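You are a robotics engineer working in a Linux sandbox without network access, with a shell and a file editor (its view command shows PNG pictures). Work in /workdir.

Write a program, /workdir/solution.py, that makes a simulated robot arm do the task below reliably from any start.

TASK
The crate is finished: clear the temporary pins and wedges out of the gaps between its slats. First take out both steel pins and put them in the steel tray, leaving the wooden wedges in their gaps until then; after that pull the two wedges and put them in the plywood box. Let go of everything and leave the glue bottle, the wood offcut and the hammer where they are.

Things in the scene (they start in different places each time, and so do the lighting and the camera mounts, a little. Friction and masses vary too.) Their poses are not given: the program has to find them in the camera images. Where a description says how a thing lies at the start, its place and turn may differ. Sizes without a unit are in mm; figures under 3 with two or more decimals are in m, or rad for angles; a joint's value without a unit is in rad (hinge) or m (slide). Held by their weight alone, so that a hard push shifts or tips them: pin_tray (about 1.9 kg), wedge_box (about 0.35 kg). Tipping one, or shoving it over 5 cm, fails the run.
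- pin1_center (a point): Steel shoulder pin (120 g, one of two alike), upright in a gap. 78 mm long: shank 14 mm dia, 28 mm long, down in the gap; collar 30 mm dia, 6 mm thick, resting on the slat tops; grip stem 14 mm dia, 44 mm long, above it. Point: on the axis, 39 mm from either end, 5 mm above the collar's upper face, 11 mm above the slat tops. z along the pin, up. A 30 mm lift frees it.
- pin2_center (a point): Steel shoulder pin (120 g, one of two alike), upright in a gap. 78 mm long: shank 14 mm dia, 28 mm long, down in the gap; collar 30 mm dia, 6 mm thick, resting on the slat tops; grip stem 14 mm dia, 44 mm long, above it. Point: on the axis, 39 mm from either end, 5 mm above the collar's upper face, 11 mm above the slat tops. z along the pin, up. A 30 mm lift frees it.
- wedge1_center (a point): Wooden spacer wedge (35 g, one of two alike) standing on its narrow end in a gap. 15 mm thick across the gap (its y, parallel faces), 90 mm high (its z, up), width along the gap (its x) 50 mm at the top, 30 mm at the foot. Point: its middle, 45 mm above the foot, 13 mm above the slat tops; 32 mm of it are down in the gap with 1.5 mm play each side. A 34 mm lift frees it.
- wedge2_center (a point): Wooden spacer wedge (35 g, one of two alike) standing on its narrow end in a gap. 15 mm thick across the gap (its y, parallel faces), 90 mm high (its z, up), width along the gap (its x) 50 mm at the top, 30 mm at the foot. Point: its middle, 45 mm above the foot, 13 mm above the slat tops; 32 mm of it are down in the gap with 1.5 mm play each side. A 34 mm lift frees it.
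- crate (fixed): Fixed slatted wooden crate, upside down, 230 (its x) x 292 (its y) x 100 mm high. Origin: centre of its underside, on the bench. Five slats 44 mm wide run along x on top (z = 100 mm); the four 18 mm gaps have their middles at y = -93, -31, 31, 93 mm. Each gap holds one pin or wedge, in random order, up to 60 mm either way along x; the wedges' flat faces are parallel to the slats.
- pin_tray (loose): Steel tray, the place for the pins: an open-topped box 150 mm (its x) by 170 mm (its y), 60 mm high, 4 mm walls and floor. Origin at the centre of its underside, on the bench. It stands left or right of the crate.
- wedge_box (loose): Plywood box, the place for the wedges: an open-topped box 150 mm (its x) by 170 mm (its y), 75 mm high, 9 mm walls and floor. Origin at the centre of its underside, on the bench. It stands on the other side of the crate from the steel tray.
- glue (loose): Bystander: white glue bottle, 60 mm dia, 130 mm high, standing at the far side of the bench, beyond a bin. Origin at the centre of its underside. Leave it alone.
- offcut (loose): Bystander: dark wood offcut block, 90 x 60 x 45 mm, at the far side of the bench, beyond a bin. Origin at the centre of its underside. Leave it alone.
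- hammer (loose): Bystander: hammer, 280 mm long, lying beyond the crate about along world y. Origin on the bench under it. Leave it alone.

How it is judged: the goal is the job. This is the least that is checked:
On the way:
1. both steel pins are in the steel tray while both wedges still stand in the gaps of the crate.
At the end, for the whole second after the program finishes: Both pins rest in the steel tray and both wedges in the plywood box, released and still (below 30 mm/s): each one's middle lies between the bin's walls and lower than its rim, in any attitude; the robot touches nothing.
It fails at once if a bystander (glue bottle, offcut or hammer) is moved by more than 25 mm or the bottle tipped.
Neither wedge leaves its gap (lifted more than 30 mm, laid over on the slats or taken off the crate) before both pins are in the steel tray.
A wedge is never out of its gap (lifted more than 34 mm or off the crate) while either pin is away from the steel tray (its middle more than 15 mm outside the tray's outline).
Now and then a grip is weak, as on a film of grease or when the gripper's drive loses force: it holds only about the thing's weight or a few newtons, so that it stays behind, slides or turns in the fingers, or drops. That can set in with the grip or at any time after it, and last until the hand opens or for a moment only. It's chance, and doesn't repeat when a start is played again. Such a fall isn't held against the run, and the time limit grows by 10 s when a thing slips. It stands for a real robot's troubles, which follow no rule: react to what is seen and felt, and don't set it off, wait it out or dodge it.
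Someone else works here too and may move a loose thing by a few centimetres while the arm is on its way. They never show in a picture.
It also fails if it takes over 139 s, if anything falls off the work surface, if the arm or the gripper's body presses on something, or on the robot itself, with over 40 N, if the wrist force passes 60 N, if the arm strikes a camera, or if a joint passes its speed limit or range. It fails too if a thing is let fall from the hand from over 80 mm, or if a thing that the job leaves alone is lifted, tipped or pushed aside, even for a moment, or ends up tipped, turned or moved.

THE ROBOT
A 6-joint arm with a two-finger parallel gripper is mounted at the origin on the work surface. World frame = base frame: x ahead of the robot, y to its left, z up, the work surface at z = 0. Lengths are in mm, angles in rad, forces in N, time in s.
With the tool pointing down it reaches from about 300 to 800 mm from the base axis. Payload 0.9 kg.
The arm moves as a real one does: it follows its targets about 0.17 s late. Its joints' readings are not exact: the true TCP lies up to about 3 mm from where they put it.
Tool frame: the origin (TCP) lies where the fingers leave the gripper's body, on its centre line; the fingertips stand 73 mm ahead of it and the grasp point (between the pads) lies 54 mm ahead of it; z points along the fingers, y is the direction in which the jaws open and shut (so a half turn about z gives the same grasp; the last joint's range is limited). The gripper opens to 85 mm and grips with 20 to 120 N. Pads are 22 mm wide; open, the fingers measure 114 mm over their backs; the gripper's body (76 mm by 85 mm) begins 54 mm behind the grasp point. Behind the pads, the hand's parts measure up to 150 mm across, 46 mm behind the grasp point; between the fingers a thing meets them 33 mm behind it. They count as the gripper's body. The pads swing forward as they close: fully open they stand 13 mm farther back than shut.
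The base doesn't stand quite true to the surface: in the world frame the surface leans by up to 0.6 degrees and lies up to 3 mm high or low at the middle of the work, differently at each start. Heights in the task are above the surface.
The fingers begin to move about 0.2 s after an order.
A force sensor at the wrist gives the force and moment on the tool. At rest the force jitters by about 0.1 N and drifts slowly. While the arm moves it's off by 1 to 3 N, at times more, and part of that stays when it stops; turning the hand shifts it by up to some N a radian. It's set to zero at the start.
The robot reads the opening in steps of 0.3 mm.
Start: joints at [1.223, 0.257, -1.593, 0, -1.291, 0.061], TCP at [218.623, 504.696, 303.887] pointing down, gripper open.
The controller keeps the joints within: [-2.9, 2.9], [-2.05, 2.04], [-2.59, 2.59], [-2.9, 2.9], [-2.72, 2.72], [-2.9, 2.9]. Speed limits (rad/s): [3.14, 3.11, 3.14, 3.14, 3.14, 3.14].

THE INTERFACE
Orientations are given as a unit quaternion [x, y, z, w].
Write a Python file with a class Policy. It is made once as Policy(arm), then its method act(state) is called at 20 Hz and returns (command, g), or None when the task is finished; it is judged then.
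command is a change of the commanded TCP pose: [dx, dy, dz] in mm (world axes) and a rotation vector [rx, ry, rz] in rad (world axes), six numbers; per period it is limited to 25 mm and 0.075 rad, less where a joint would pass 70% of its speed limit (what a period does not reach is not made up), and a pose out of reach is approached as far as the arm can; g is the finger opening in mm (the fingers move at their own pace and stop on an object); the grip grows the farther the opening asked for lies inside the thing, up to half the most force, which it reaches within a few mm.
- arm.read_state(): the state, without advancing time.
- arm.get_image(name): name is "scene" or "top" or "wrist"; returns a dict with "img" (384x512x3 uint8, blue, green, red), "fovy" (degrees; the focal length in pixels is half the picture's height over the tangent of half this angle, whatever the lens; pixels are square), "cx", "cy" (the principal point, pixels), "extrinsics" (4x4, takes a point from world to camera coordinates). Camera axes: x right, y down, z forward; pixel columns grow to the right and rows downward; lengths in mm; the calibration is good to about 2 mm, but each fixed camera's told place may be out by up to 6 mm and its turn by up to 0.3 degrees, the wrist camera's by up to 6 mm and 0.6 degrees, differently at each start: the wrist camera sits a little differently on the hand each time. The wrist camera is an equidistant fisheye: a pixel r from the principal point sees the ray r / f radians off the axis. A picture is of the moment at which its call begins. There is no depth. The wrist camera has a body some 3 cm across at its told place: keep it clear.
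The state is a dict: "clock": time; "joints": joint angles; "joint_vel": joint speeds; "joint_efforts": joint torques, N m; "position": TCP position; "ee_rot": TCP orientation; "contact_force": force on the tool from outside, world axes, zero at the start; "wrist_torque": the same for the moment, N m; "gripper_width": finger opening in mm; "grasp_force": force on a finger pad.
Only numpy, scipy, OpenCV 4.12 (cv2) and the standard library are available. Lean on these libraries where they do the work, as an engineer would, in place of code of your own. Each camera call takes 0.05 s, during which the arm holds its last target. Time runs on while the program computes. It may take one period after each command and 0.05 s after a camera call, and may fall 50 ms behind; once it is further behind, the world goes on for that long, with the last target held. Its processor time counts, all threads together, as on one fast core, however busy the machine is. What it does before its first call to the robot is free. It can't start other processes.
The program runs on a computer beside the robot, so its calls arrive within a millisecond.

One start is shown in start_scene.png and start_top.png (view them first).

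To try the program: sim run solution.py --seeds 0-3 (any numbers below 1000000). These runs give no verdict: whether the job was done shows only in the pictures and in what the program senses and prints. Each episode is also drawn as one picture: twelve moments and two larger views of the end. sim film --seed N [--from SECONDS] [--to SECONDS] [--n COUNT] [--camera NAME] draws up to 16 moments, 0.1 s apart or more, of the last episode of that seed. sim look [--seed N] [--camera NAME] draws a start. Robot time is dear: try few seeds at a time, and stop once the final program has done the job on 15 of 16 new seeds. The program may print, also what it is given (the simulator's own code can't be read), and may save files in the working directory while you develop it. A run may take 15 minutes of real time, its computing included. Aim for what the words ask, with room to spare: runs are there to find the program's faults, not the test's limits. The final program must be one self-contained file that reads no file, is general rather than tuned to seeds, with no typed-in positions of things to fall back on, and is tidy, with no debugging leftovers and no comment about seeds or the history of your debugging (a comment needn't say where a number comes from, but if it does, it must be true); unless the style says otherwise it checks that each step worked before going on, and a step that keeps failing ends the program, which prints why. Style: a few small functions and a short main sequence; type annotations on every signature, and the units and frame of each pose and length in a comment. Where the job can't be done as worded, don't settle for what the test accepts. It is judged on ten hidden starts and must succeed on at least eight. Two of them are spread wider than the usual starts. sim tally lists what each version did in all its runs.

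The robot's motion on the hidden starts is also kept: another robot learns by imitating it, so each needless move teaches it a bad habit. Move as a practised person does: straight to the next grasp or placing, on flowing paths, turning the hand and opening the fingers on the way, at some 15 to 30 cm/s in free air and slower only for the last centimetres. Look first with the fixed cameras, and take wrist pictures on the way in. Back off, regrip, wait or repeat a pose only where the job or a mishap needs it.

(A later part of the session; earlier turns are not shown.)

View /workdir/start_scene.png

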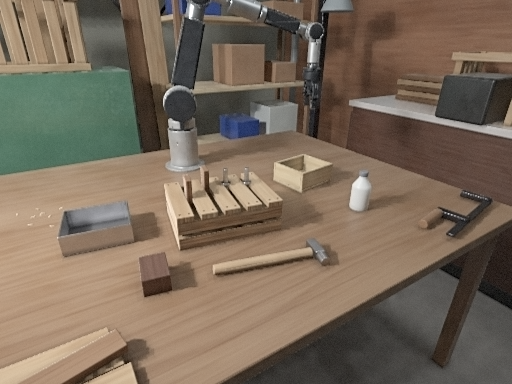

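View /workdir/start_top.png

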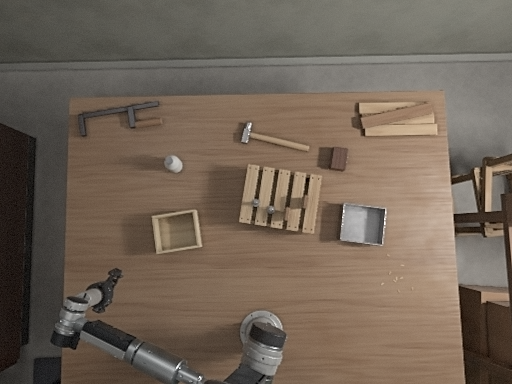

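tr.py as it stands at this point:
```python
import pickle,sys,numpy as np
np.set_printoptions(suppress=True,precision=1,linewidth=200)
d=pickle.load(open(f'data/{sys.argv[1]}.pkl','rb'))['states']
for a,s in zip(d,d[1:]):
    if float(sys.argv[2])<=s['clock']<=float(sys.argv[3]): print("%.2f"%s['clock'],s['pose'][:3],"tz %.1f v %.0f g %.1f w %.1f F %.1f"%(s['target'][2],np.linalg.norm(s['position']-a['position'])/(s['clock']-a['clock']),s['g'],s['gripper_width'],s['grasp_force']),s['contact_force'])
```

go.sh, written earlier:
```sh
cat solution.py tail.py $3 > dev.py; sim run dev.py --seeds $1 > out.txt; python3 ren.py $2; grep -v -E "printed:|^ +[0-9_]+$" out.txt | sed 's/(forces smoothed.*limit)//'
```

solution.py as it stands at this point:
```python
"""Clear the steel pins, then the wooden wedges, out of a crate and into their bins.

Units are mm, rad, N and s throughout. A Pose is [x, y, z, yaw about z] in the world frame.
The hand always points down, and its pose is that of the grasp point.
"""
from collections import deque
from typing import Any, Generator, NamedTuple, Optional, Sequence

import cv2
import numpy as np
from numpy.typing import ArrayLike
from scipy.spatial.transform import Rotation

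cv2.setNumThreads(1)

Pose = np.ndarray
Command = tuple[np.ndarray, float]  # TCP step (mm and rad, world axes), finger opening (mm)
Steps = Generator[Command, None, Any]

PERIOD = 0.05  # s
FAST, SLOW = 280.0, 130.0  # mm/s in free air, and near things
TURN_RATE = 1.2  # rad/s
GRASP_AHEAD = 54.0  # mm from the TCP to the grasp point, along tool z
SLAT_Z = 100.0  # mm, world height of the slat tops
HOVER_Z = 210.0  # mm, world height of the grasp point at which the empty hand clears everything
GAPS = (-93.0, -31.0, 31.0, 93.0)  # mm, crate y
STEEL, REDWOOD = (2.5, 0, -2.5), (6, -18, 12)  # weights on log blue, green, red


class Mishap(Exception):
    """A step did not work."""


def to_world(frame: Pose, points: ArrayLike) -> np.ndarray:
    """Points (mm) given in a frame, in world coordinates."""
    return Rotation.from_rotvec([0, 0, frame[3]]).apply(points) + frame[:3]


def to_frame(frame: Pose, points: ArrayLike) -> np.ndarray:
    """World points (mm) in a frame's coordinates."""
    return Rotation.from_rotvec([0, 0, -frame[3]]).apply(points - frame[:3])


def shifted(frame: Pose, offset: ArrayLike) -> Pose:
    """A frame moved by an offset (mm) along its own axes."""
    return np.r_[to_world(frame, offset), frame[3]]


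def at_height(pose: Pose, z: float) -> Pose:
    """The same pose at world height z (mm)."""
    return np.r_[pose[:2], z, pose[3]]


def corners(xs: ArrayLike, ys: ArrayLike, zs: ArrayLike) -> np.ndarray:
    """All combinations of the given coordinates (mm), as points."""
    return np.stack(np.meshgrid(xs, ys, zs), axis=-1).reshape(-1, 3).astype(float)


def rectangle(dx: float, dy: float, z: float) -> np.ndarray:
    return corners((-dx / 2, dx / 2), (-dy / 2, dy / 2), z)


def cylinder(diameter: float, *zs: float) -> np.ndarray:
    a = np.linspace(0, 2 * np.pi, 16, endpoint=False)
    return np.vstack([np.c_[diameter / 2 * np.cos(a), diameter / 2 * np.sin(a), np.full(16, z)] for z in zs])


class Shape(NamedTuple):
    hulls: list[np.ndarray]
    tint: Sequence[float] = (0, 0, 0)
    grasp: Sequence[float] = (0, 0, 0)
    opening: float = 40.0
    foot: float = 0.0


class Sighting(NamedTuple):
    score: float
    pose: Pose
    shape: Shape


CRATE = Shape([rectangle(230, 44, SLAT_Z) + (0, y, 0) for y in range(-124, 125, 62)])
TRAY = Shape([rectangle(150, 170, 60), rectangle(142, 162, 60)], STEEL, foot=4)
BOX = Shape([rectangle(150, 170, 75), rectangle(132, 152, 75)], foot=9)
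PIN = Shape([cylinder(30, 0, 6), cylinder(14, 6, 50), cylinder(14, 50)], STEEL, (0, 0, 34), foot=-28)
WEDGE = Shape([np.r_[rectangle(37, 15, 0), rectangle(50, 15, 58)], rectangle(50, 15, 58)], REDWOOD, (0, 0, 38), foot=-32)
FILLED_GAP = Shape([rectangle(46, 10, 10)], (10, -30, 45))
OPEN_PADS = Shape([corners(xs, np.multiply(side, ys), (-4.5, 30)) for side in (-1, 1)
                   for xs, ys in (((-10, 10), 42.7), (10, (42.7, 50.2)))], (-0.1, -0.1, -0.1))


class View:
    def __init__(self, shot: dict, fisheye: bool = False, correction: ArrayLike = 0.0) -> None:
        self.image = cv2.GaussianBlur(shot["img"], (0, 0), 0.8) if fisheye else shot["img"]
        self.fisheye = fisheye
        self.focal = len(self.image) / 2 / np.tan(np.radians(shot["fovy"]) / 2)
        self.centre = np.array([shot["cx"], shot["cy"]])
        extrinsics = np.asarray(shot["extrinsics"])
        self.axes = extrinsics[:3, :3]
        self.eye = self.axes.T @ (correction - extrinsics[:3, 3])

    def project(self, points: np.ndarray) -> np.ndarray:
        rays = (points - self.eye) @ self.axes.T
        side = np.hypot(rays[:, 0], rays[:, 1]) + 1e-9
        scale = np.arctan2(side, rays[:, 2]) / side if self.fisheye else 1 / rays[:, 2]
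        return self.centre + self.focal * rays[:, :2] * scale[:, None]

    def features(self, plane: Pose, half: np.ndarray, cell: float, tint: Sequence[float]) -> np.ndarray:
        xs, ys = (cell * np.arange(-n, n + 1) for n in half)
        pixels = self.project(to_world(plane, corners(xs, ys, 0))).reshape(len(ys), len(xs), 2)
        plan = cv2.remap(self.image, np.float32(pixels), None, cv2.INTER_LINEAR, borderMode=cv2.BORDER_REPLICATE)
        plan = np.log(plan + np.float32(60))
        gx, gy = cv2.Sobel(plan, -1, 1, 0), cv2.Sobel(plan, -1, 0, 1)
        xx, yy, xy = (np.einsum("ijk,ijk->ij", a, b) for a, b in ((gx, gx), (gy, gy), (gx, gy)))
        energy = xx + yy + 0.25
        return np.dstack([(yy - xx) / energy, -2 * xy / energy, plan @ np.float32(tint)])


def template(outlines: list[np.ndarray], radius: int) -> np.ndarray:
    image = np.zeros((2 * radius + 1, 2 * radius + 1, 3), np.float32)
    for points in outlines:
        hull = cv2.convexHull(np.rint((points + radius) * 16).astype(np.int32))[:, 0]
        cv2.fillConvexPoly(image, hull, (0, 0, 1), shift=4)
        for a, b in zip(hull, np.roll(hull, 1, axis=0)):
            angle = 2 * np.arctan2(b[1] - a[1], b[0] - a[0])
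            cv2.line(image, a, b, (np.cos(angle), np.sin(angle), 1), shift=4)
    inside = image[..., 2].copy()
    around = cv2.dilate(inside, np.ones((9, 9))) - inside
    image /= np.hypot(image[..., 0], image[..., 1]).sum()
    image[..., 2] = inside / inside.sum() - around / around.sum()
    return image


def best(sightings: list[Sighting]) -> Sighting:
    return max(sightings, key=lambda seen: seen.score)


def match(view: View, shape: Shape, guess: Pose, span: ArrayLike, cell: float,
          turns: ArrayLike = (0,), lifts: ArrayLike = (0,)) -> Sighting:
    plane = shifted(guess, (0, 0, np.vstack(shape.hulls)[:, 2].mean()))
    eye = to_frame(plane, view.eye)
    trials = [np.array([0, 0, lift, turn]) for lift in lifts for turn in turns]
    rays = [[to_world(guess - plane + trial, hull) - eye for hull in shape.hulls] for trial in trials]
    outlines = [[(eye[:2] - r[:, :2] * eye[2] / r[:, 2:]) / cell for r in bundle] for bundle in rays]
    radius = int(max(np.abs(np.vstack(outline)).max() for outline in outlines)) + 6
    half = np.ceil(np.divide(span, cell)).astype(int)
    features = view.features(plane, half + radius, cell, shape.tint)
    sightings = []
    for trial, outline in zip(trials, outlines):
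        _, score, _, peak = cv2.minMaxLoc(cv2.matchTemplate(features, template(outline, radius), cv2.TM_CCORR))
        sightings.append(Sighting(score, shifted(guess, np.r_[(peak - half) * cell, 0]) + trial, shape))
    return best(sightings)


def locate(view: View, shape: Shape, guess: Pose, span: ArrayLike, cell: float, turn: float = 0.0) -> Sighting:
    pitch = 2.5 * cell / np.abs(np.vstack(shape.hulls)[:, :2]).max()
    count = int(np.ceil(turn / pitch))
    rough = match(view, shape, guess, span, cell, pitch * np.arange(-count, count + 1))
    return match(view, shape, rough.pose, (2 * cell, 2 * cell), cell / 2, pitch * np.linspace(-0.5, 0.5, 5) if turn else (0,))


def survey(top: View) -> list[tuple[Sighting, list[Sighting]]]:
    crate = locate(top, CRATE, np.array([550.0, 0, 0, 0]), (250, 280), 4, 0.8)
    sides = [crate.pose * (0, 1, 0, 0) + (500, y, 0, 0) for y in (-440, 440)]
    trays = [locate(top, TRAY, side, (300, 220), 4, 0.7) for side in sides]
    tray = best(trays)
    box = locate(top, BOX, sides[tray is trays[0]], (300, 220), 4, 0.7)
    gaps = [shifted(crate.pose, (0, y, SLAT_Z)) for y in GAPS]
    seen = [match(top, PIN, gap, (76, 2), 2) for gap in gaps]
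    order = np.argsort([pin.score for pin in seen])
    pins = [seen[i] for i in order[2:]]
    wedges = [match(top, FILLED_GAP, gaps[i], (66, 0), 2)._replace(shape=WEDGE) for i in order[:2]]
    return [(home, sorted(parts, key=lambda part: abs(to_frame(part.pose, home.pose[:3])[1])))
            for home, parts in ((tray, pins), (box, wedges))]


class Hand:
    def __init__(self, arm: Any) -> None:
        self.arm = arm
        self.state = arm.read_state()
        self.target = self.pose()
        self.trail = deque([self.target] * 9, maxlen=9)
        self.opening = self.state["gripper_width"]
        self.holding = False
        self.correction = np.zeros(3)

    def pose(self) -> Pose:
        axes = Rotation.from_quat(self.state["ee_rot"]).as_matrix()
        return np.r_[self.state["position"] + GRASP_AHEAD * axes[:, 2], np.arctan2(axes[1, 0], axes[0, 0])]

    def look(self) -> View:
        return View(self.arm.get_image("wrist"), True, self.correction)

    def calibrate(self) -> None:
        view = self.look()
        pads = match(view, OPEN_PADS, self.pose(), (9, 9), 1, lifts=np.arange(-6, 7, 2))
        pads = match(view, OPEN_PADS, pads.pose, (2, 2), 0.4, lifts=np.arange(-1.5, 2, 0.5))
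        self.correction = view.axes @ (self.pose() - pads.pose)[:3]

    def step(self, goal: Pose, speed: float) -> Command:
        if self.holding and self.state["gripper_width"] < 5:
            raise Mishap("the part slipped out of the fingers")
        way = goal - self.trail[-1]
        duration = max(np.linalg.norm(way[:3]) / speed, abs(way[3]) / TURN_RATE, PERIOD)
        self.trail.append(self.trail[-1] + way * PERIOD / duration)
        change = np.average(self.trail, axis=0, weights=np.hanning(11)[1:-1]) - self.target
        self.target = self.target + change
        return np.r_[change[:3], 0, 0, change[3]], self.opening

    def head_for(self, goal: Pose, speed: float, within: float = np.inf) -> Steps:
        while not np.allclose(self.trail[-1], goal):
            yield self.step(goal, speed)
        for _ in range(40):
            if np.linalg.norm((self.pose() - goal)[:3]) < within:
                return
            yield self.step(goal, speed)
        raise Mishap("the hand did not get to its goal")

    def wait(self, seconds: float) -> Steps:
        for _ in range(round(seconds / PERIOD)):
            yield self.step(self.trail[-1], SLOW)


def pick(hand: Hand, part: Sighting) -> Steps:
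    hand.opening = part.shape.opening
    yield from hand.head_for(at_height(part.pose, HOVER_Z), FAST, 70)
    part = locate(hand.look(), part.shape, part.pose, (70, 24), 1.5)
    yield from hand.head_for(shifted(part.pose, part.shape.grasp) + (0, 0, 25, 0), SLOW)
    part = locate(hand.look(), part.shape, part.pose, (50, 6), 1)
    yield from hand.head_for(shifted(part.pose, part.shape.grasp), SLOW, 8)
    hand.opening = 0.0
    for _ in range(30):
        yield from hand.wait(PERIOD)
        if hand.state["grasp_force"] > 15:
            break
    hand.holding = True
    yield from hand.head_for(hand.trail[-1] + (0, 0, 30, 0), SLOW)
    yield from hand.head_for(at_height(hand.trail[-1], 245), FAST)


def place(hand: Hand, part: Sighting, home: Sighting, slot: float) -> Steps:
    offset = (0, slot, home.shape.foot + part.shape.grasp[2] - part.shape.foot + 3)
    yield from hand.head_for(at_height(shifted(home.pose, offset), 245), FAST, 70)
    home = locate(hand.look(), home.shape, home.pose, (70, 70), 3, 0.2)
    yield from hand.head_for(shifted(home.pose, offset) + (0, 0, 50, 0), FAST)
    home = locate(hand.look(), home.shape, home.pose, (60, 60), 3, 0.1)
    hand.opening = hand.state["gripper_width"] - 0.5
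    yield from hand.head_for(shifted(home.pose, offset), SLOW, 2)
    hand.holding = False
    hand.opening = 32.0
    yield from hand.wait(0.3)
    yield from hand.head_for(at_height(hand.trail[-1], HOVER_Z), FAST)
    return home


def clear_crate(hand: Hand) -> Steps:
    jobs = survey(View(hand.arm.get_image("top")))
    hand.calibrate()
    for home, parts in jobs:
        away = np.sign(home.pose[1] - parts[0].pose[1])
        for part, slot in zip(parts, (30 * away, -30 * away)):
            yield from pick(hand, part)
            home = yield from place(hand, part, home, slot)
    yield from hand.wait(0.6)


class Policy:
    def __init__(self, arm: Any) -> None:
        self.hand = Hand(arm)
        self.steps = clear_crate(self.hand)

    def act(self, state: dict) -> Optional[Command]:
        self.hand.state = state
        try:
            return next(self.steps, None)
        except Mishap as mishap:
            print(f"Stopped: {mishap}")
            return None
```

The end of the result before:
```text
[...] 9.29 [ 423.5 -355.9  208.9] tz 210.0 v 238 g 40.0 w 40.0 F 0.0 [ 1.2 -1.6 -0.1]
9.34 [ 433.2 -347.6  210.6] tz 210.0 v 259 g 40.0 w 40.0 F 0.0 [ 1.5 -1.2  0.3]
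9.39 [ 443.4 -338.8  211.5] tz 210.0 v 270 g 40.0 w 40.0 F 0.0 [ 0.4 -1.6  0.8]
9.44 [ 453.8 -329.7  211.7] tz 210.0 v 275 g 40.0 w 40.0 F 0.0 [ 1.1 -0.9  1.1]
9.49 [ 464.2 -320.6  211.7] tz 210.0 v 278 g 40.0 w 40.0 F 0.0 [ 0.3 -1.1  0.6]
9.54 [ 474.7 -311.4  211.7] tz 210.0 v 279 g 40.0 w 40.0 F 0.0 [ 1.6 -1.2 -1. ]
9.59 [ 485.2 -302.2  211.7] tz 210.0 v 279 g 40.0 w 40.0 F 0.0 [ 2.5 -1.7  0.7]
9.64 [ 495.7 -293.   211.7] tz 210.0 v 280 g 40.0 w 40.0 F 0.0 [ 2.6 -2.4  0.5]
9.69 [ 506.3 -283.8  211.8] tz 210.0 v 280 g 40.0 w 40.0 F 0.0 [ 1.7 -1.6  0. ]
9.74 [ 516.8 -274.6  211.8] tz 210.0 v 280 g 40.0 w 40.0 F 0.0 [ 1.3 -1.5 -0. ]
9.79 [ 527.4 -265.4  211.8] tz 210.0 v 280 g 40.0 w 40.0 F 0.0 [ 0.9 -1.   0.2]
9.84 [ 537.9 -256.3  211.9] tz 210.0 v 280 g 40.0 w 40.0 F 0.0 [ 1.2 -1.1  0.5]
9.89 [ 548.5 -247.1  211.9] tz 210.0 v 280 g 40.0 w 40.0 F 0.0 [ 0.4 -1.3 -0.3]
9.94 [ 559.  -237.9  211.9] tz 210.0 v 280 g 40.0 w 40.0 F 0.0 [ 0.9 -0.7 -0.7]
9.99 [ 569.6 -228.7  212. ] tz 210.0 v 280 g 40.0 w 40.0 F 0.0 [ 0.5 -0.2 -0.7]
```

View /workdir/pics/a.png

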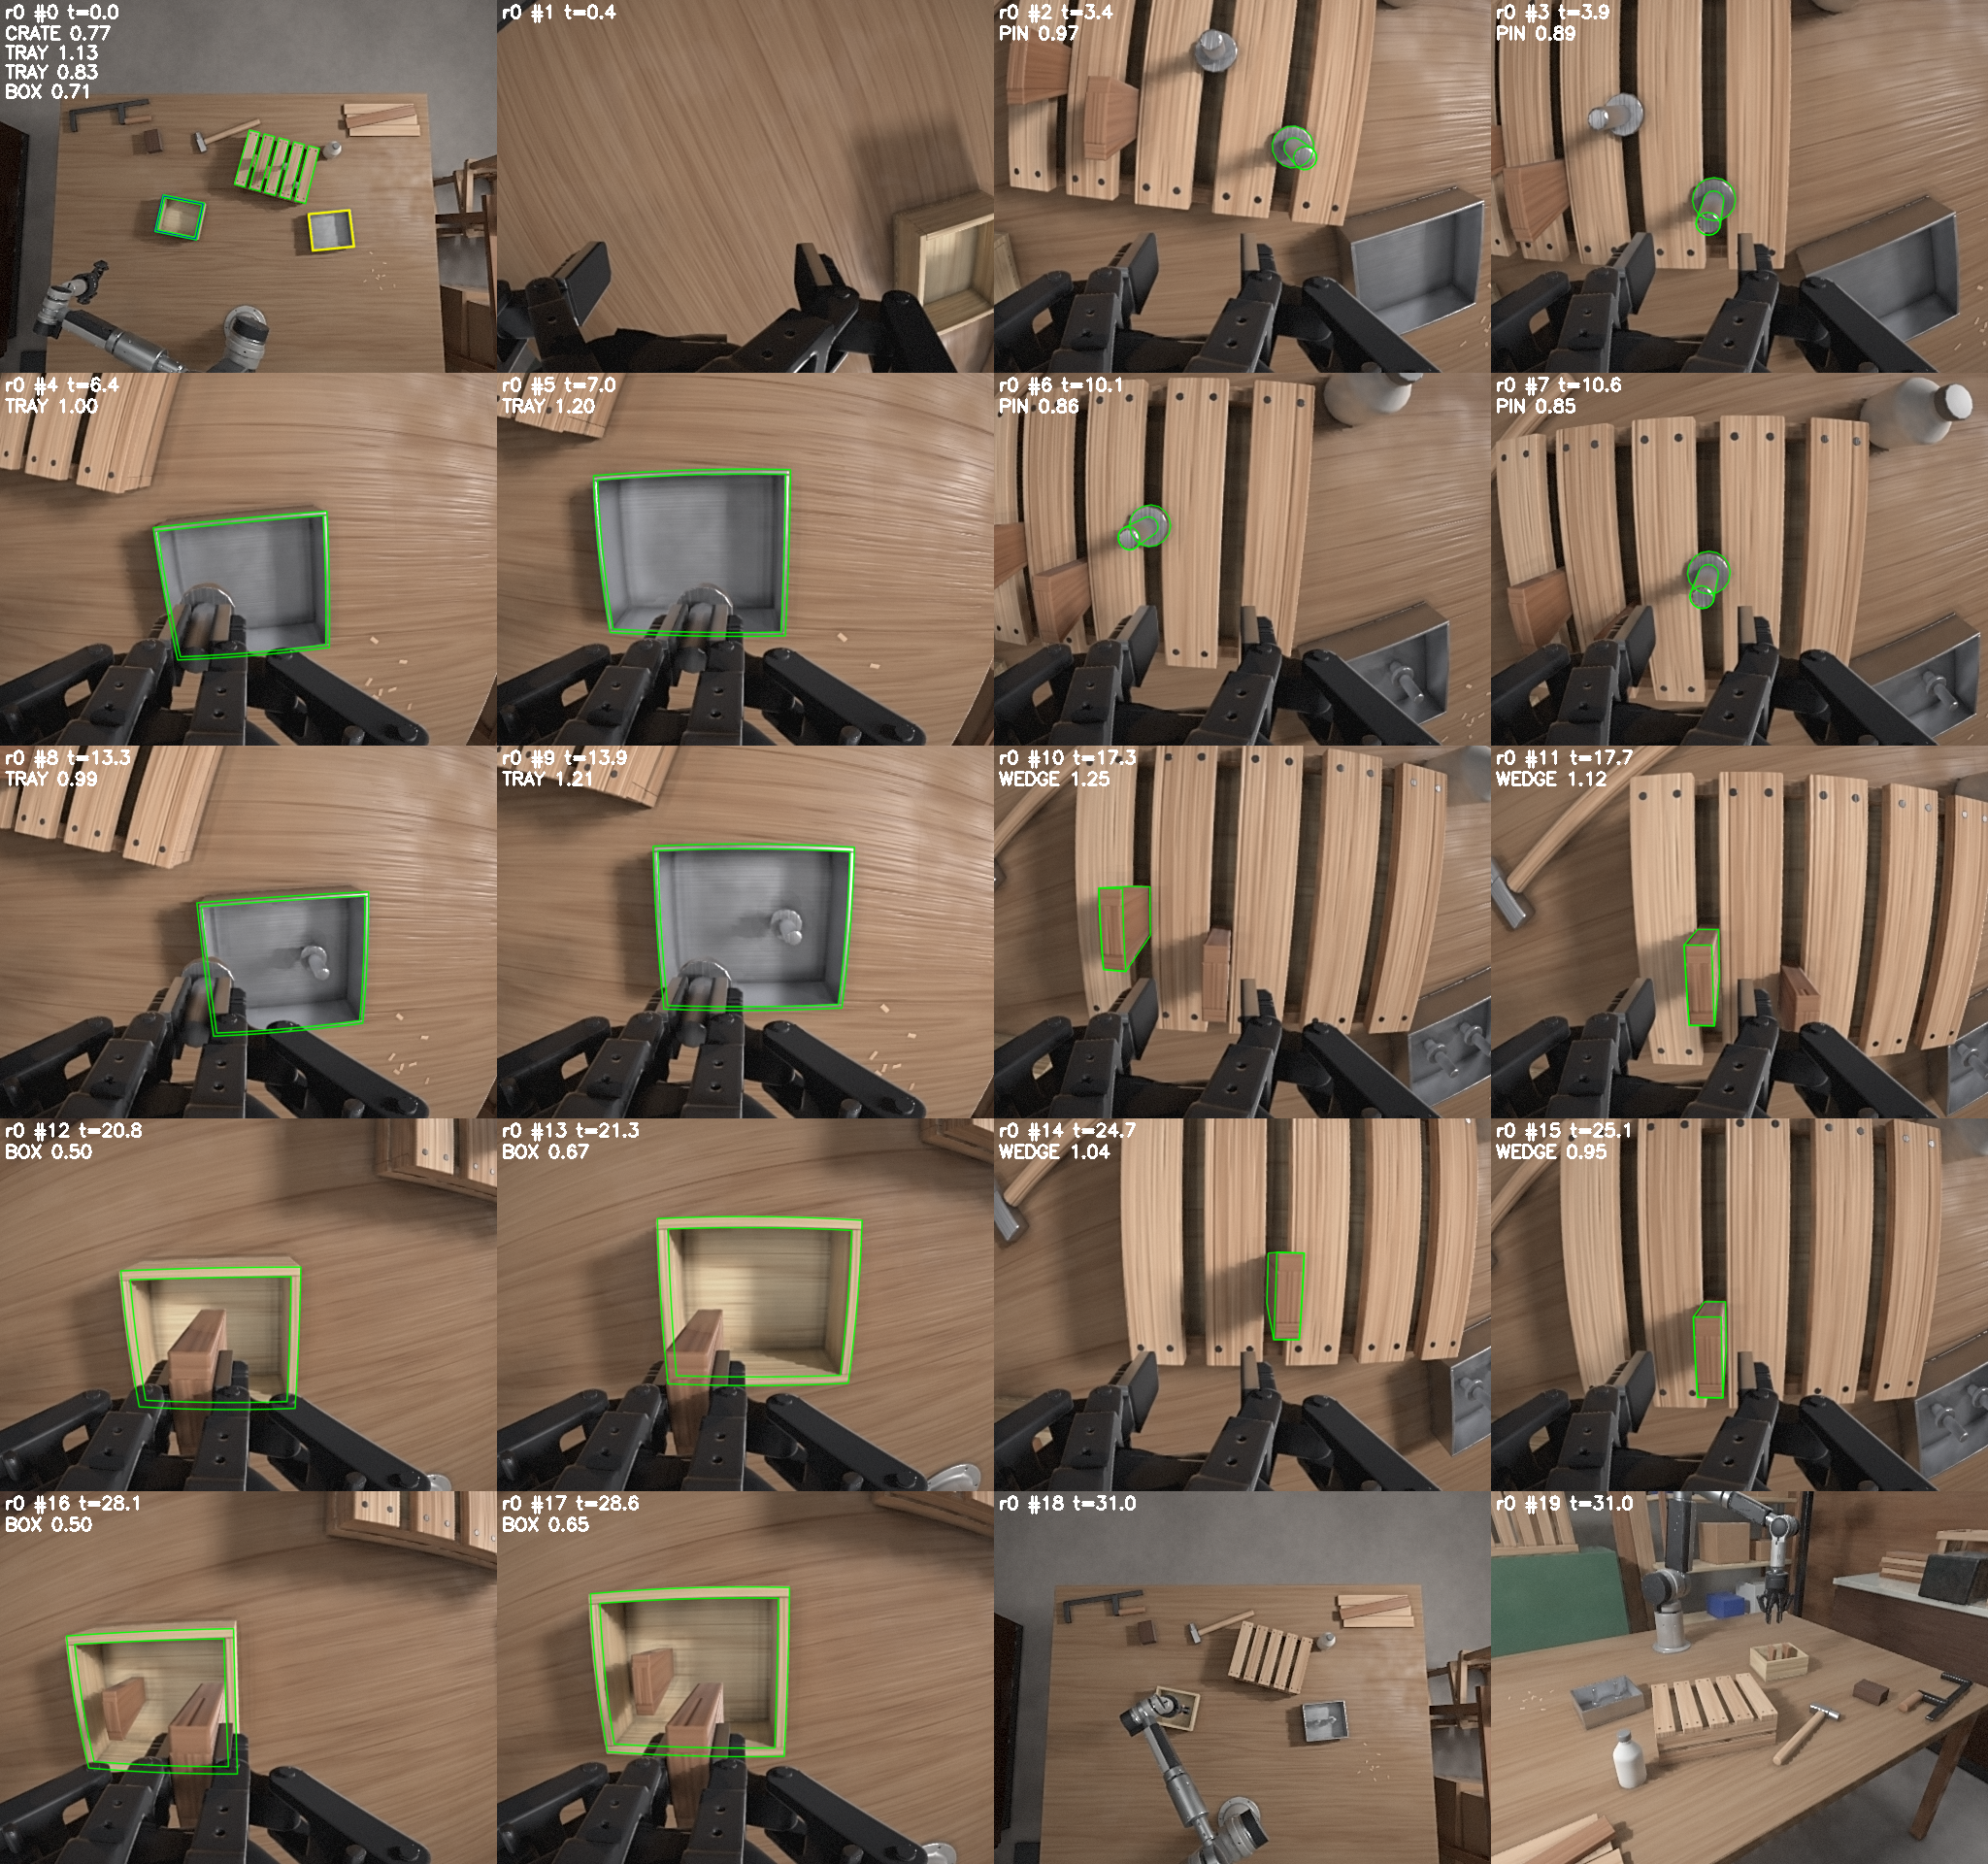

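```bash
cd /workdir; sed -i 's/hand.state\["gripper_width"\] - 0.5/hand.state["gripper_width"] + 0.9/' solution.py
cat > x.py <<'E'
TRAY=TRAY._replace(foot=-10); BOX=BOX._replace(foot=-5)
E
sh go.sh 2 x x.py; python3 tr.py x2 0 40 | awk '{print}' | grep -E "tz [5-9][0-9]\." | head -120;  sed -i 's/hand.state\["gripper_width"\] + 0.9/0.0/' solution.py;  sh go.sh 3-10 r
```

```text
seed 2: ran (11.32 s, 0.38 s of it while the program computed)
  peaks : {'wrist_N': 34.64, 'joint_speed': 0.18}; upsets: ['pin_tray was moved 19 mm at 7.4 s']
    Stopped: the hand did not get to its goal
seed 2 drawn, picture: /workdir/pics/film_29_2.png
1 run
7.67 [ 420.  -452.4  138.7] tz 98.4 v 195 g 13.1 w 12.2 F 58.4 [ 0.1 -0.7 -0.8]
7.72 [ 419.9 -453.1  128.7] tz 92.3 v 199 g 13.1 w 13.1 F 24.0 [-0.7 -0.8 -2.3]
7.78 [ 419.9 -453.6  119.3] tz 86.4 v 189 g 13.1 w 13.1 F 23.2 [-1.   0.2 -2.2]
7.83 [ 420.2 -454.3  110.8] tz 80.4 v 170 g 13.1 w 13.1 F 23.2 [-1.2 -0.9 -1.2]
7.88 [ 421.  -455.   103.2] tz 74.4 v 154 g 13.1 w 13.3 F 23.2 [-0.9 -0.6 -1.4]
7.92 [ 421.9 -455.9   96.2] tz 68.7 v 143 g 13.1 w 13.3 F 23.2 [-0.7 -0.6 -0.7]
7.97 [ 422.5 -456.5   89.1] tz 63.8 v 143 g 13.1 w 13.3 F 23.2 [-0.7 -0.5 -0.8]
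8.03 [ 422.9 -456.9   81.9] tz 59.9 v 144 g 13.1 w 13.3 F 23.2 [-0.7 -0.3 -1.1]
8.07 [ 423.5 -457.4   75.2] tz 57.3 v 136 g 13.1 w 13.3 F 23.2 [-1.1  0.1 -1.1]
8.12 [ 424.8 -458.4   69.5] tz 55.8 v 118 g 13.1 w 13.3 F 23.2 [-0.4 -0.2 -1. ]
8.18 [ 426.4 -459.3   64.8] tz 55.2 v 100 g 13.1 w 13.3 F 23.2 [-0.4 -0.6 -1.6]
8.22 [ 428.5 -460.5   63. ] tz 55.0 v 58 g 13.1 w 13.3 F 26.4 [-4.   4.4 28.9]
8.28 [ 430.5 -462.    63. ] tz 55.0 v 48 g 13.1 w 13.3 F 26.4 [-4.3  2.7 30.1]
8.32 [ 432.  -463.1   62.8] tz 55.0 v 33 g 13.1 w 13.3 F 26.7 [-3.4  3.9 31.7]
8.38 [ 432.8 -463.5   62.5] tz 55.0 v 17 g 13.1 w 13.3 F 27.3 [-3.4  4.8 34.5]
8.43 [ 433.3 -463.7   62.4] tz 55.0 v 11 g 13.1 w 13.3 F 27.2 [-3.1  3.9 34.7]
8.47 [ 433.6 -464.    62.3] tz 55.0 v 8 g 13.1 w 13.3 F 27.2 [-2.7  4.  33.8]
8.53 [ 433.7 -464.    62.3] tz 55.0 v 2 g 13.1 w 13.3 F 27.2 [-3.   4.1 33.9]
8.57 [ 433.7 -464.    62.3] tz 55.0 v 1 g 13.1 w 13.3 F 27.2 [-3.2  4.1 34. ]
8.62 [ 433.7 -464.    62.3] tz 55.0 v 0 g 13.1 w 13.3 F 27.2 [-3.2  4.1 34.2]
8.68 [ 433.7 -464.    62.3] tz 55.0 v 0 g 13.1 w 13.3 F 27.2 [-3.2  4.2 34.2]
8.72 [ 433.7 -464.    62.3] tz 55.0 v 0 g 13.1 w 13.3 F 27.2 [-3.2  4.2 34.2]
8.78 [ 433.7 -464.    62.3] tz 55.0 v 0 g 13.1 w 13.3 F 27.2 [-3.3  4.2 34.3]
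8.82 [ 433.7 -464.    62.3] tz 55.0 v 0 g 13.1 w 13.3 F 27.2 [-3.2  4.2 34.2]
8.88 [ 433.7 -464.    62.3] tz 55.0 v 0 g 13.1 w 13.3 F 27.2 [-3.2  4.2 34.2]
8.93 [ 433.7 -464.    62.3] tz 55.0 v 0 g 13.1 w 13.3 F 27.2 [-3.3  4.2 34.2]
8.97 [ 433.7 -464.    62.3] tz 55.0 v 0 g 13.1 w 13.3 F 27.2 [-3.3  4.2 34.3]
9.03 [ 433.7 -464.    62.3] tz 55.0 v 0 g 13.1 w 13.3 F 27.2 [-3.4  4.2 34.2]
9.07 [ 433.7 -464.    62.3] tz 55.0 v 0 g 13.1 w 13.3 F 27.2 [-3.4  4.2 34.3]
9.12 [ 433.7 -464.    62.3] tz 55.0 v 0 g 13.1 w 13.3 F 27.2 [-3.2  4.2 34.2]
9.18 [ 433.7 -464.    62.3] tz 55.0 v 0 g 13.1 w 13.3 F 27.2 [-3.3  4.3 34.2]
9.22 [ 433.7 -464.    62.3] tz 55.0 v 0 g 13.1 w 13.3 F 27.2 [-3.2  4.2 34.1]
9.28 [ 433.7 -464.    62.3] tz 55.0 v 0 g 13.1 w 13.3 F 27.2 [-3.2  4.2 34.2]
9.32 [ 433.7 -464.    62.3] tz 55.0 v 0 g 13.1 w 13.3 F 27.2 [-3.2  4.2 34.2]
9.38 [ 433.8 -464.    62.3] tz 55.0 v 0 g 13.1 w 13.3 F 27.2 [-3.3  4.2 34.2]
9.43 [ 433.7 -464.    62.3] tz 55.0 v 0 g 13.1 w 13.3 F 27.2 [-3.3  4.2 34.3]
9.47 [ 433.7 -464.    62.3] tz 55.0 v 0 g 13.1 w 13.3 F 27.2 [-3.3  4.2 34.2]
9.53 [ 433.7 -464.    62.3] tz 55.0 v 0 g 13.1 w 13.3 F 27.2 [-3.4  4.2 34.2]
9.57 [ 433.7 -464.    62.3] tz 55.0 v 0 g 13.1 w 13.3 F 27.2 [-3.3  4.2 34.2]
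9.62 [ 433.7 -464.    62.3] tz 55.0 v 0 g 13.1 w 13.3 F 27.2 [-3.4  4.2 34.3]
9.68 [ 433.8 -464.    62.3] tz 55.0 v 0 g 13.1 w 13.3 F 27.2 [-3.4  4.3 34.2]
9.72 [ 433.7 -464.    62.3] tz 55.0 v 0 g 13.1 w 13.3 F 27.2 [-3.3  4.2 34.1]
9.78 [ 433.8 -464.    62.3] tz 55.0 v 0 g 13.1 w 13.3 F 27.2 [-3.2  4.2 34.2]
9.82 [ 433.7 -464.    62.3] tz 55.0 v 0 g 13.1 w 13.3 F 27.2 [-3.3  4.2 34.2]
9.88 [ 433.7 -464.    62.3] tz 55.0 v 0 g 13.1 w 13.3 F 27.2 [-3.3  4.1 34.2]
9.93 [ 433.7 -464.    62.3] tz 55.0 v 0 g 13.1 w 13.3 F 27.2 [-3.3  4.2 34.2]
seed 3: ran (20.97 s, 0.42 s of it while the program computed)
  peaks : {'wrist_N': 9.26, 'joint_speed': 0.2}; upsets: ['pin_tray was moved 25 mm at 5.7 s']
    Stopped: the part slipped out of the fingers
seed 4: ran (10.18 s, 0.43 s of it while the program computed)
  peaks : {'wrist_N': 32.78, 'joint_speed': 0.21}
    Stopped: the hand did not get to its goal
seed 5: ran (19.78 s, 0.43 s of it while the program computed)
  peaks : {'wrist_N': 9.41, 'joint_speed': 0.19}
    Stopped: the hand did not get to its goal
seed 6: ran (10.23 s, 0.43 s of it while the program computed)
  peaks : {'wrist_N': 48.54, 'joint_speed': 0.18}
    Stopped: the hand did not get to its goal
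seed 7: ran (33.33 s, 0.38 s of it while the program computed)
  peaks : {'wrist_N': 7.27, 'joint_speed': 0.23}
seed 8: ran (34.44 s, 0.39 s of it while the program computed)
  peaks : {'wrist_N': 7.94, 'joint_speed': 0.2}; upsets: ['pin_tray was moved 16 mm at 6.6 s']
seed 9: ran (33.21 s, 0.41 s of it while the program computed)
  peaks : {'wrist_N': 6.68, 'joint_speed': 0.2}; upsets: ['pin_tray was moved 22 mm at 6.8 s']
seed 10: ran (32.37 s, 0.38 s of it while the program computed)
  peaks : {'wrist_N': 4.27, 'joint_speed': 0.22}
seed 3 drawn, picture: /workdir/pics/film_37_3.png
seed 4 drawn, picture: /workdir/pics/film_37_4.png
seed 5 drawn, picture: /workdir/pics/film_37_5.png
seed 6 drawn, picture: /workdir/pics/film_37_6.png
seed 7 drawn, picture: /workdir/pics/film_37_7.png
seed 8 drawn, picture: /workdir/pics/film_37_8.png
seed 9 drawn, picture: /workdir/pics/film_37_9.png
seed 10 drawn, picture: /workdir/pics/film_37_10.png
8 run
```

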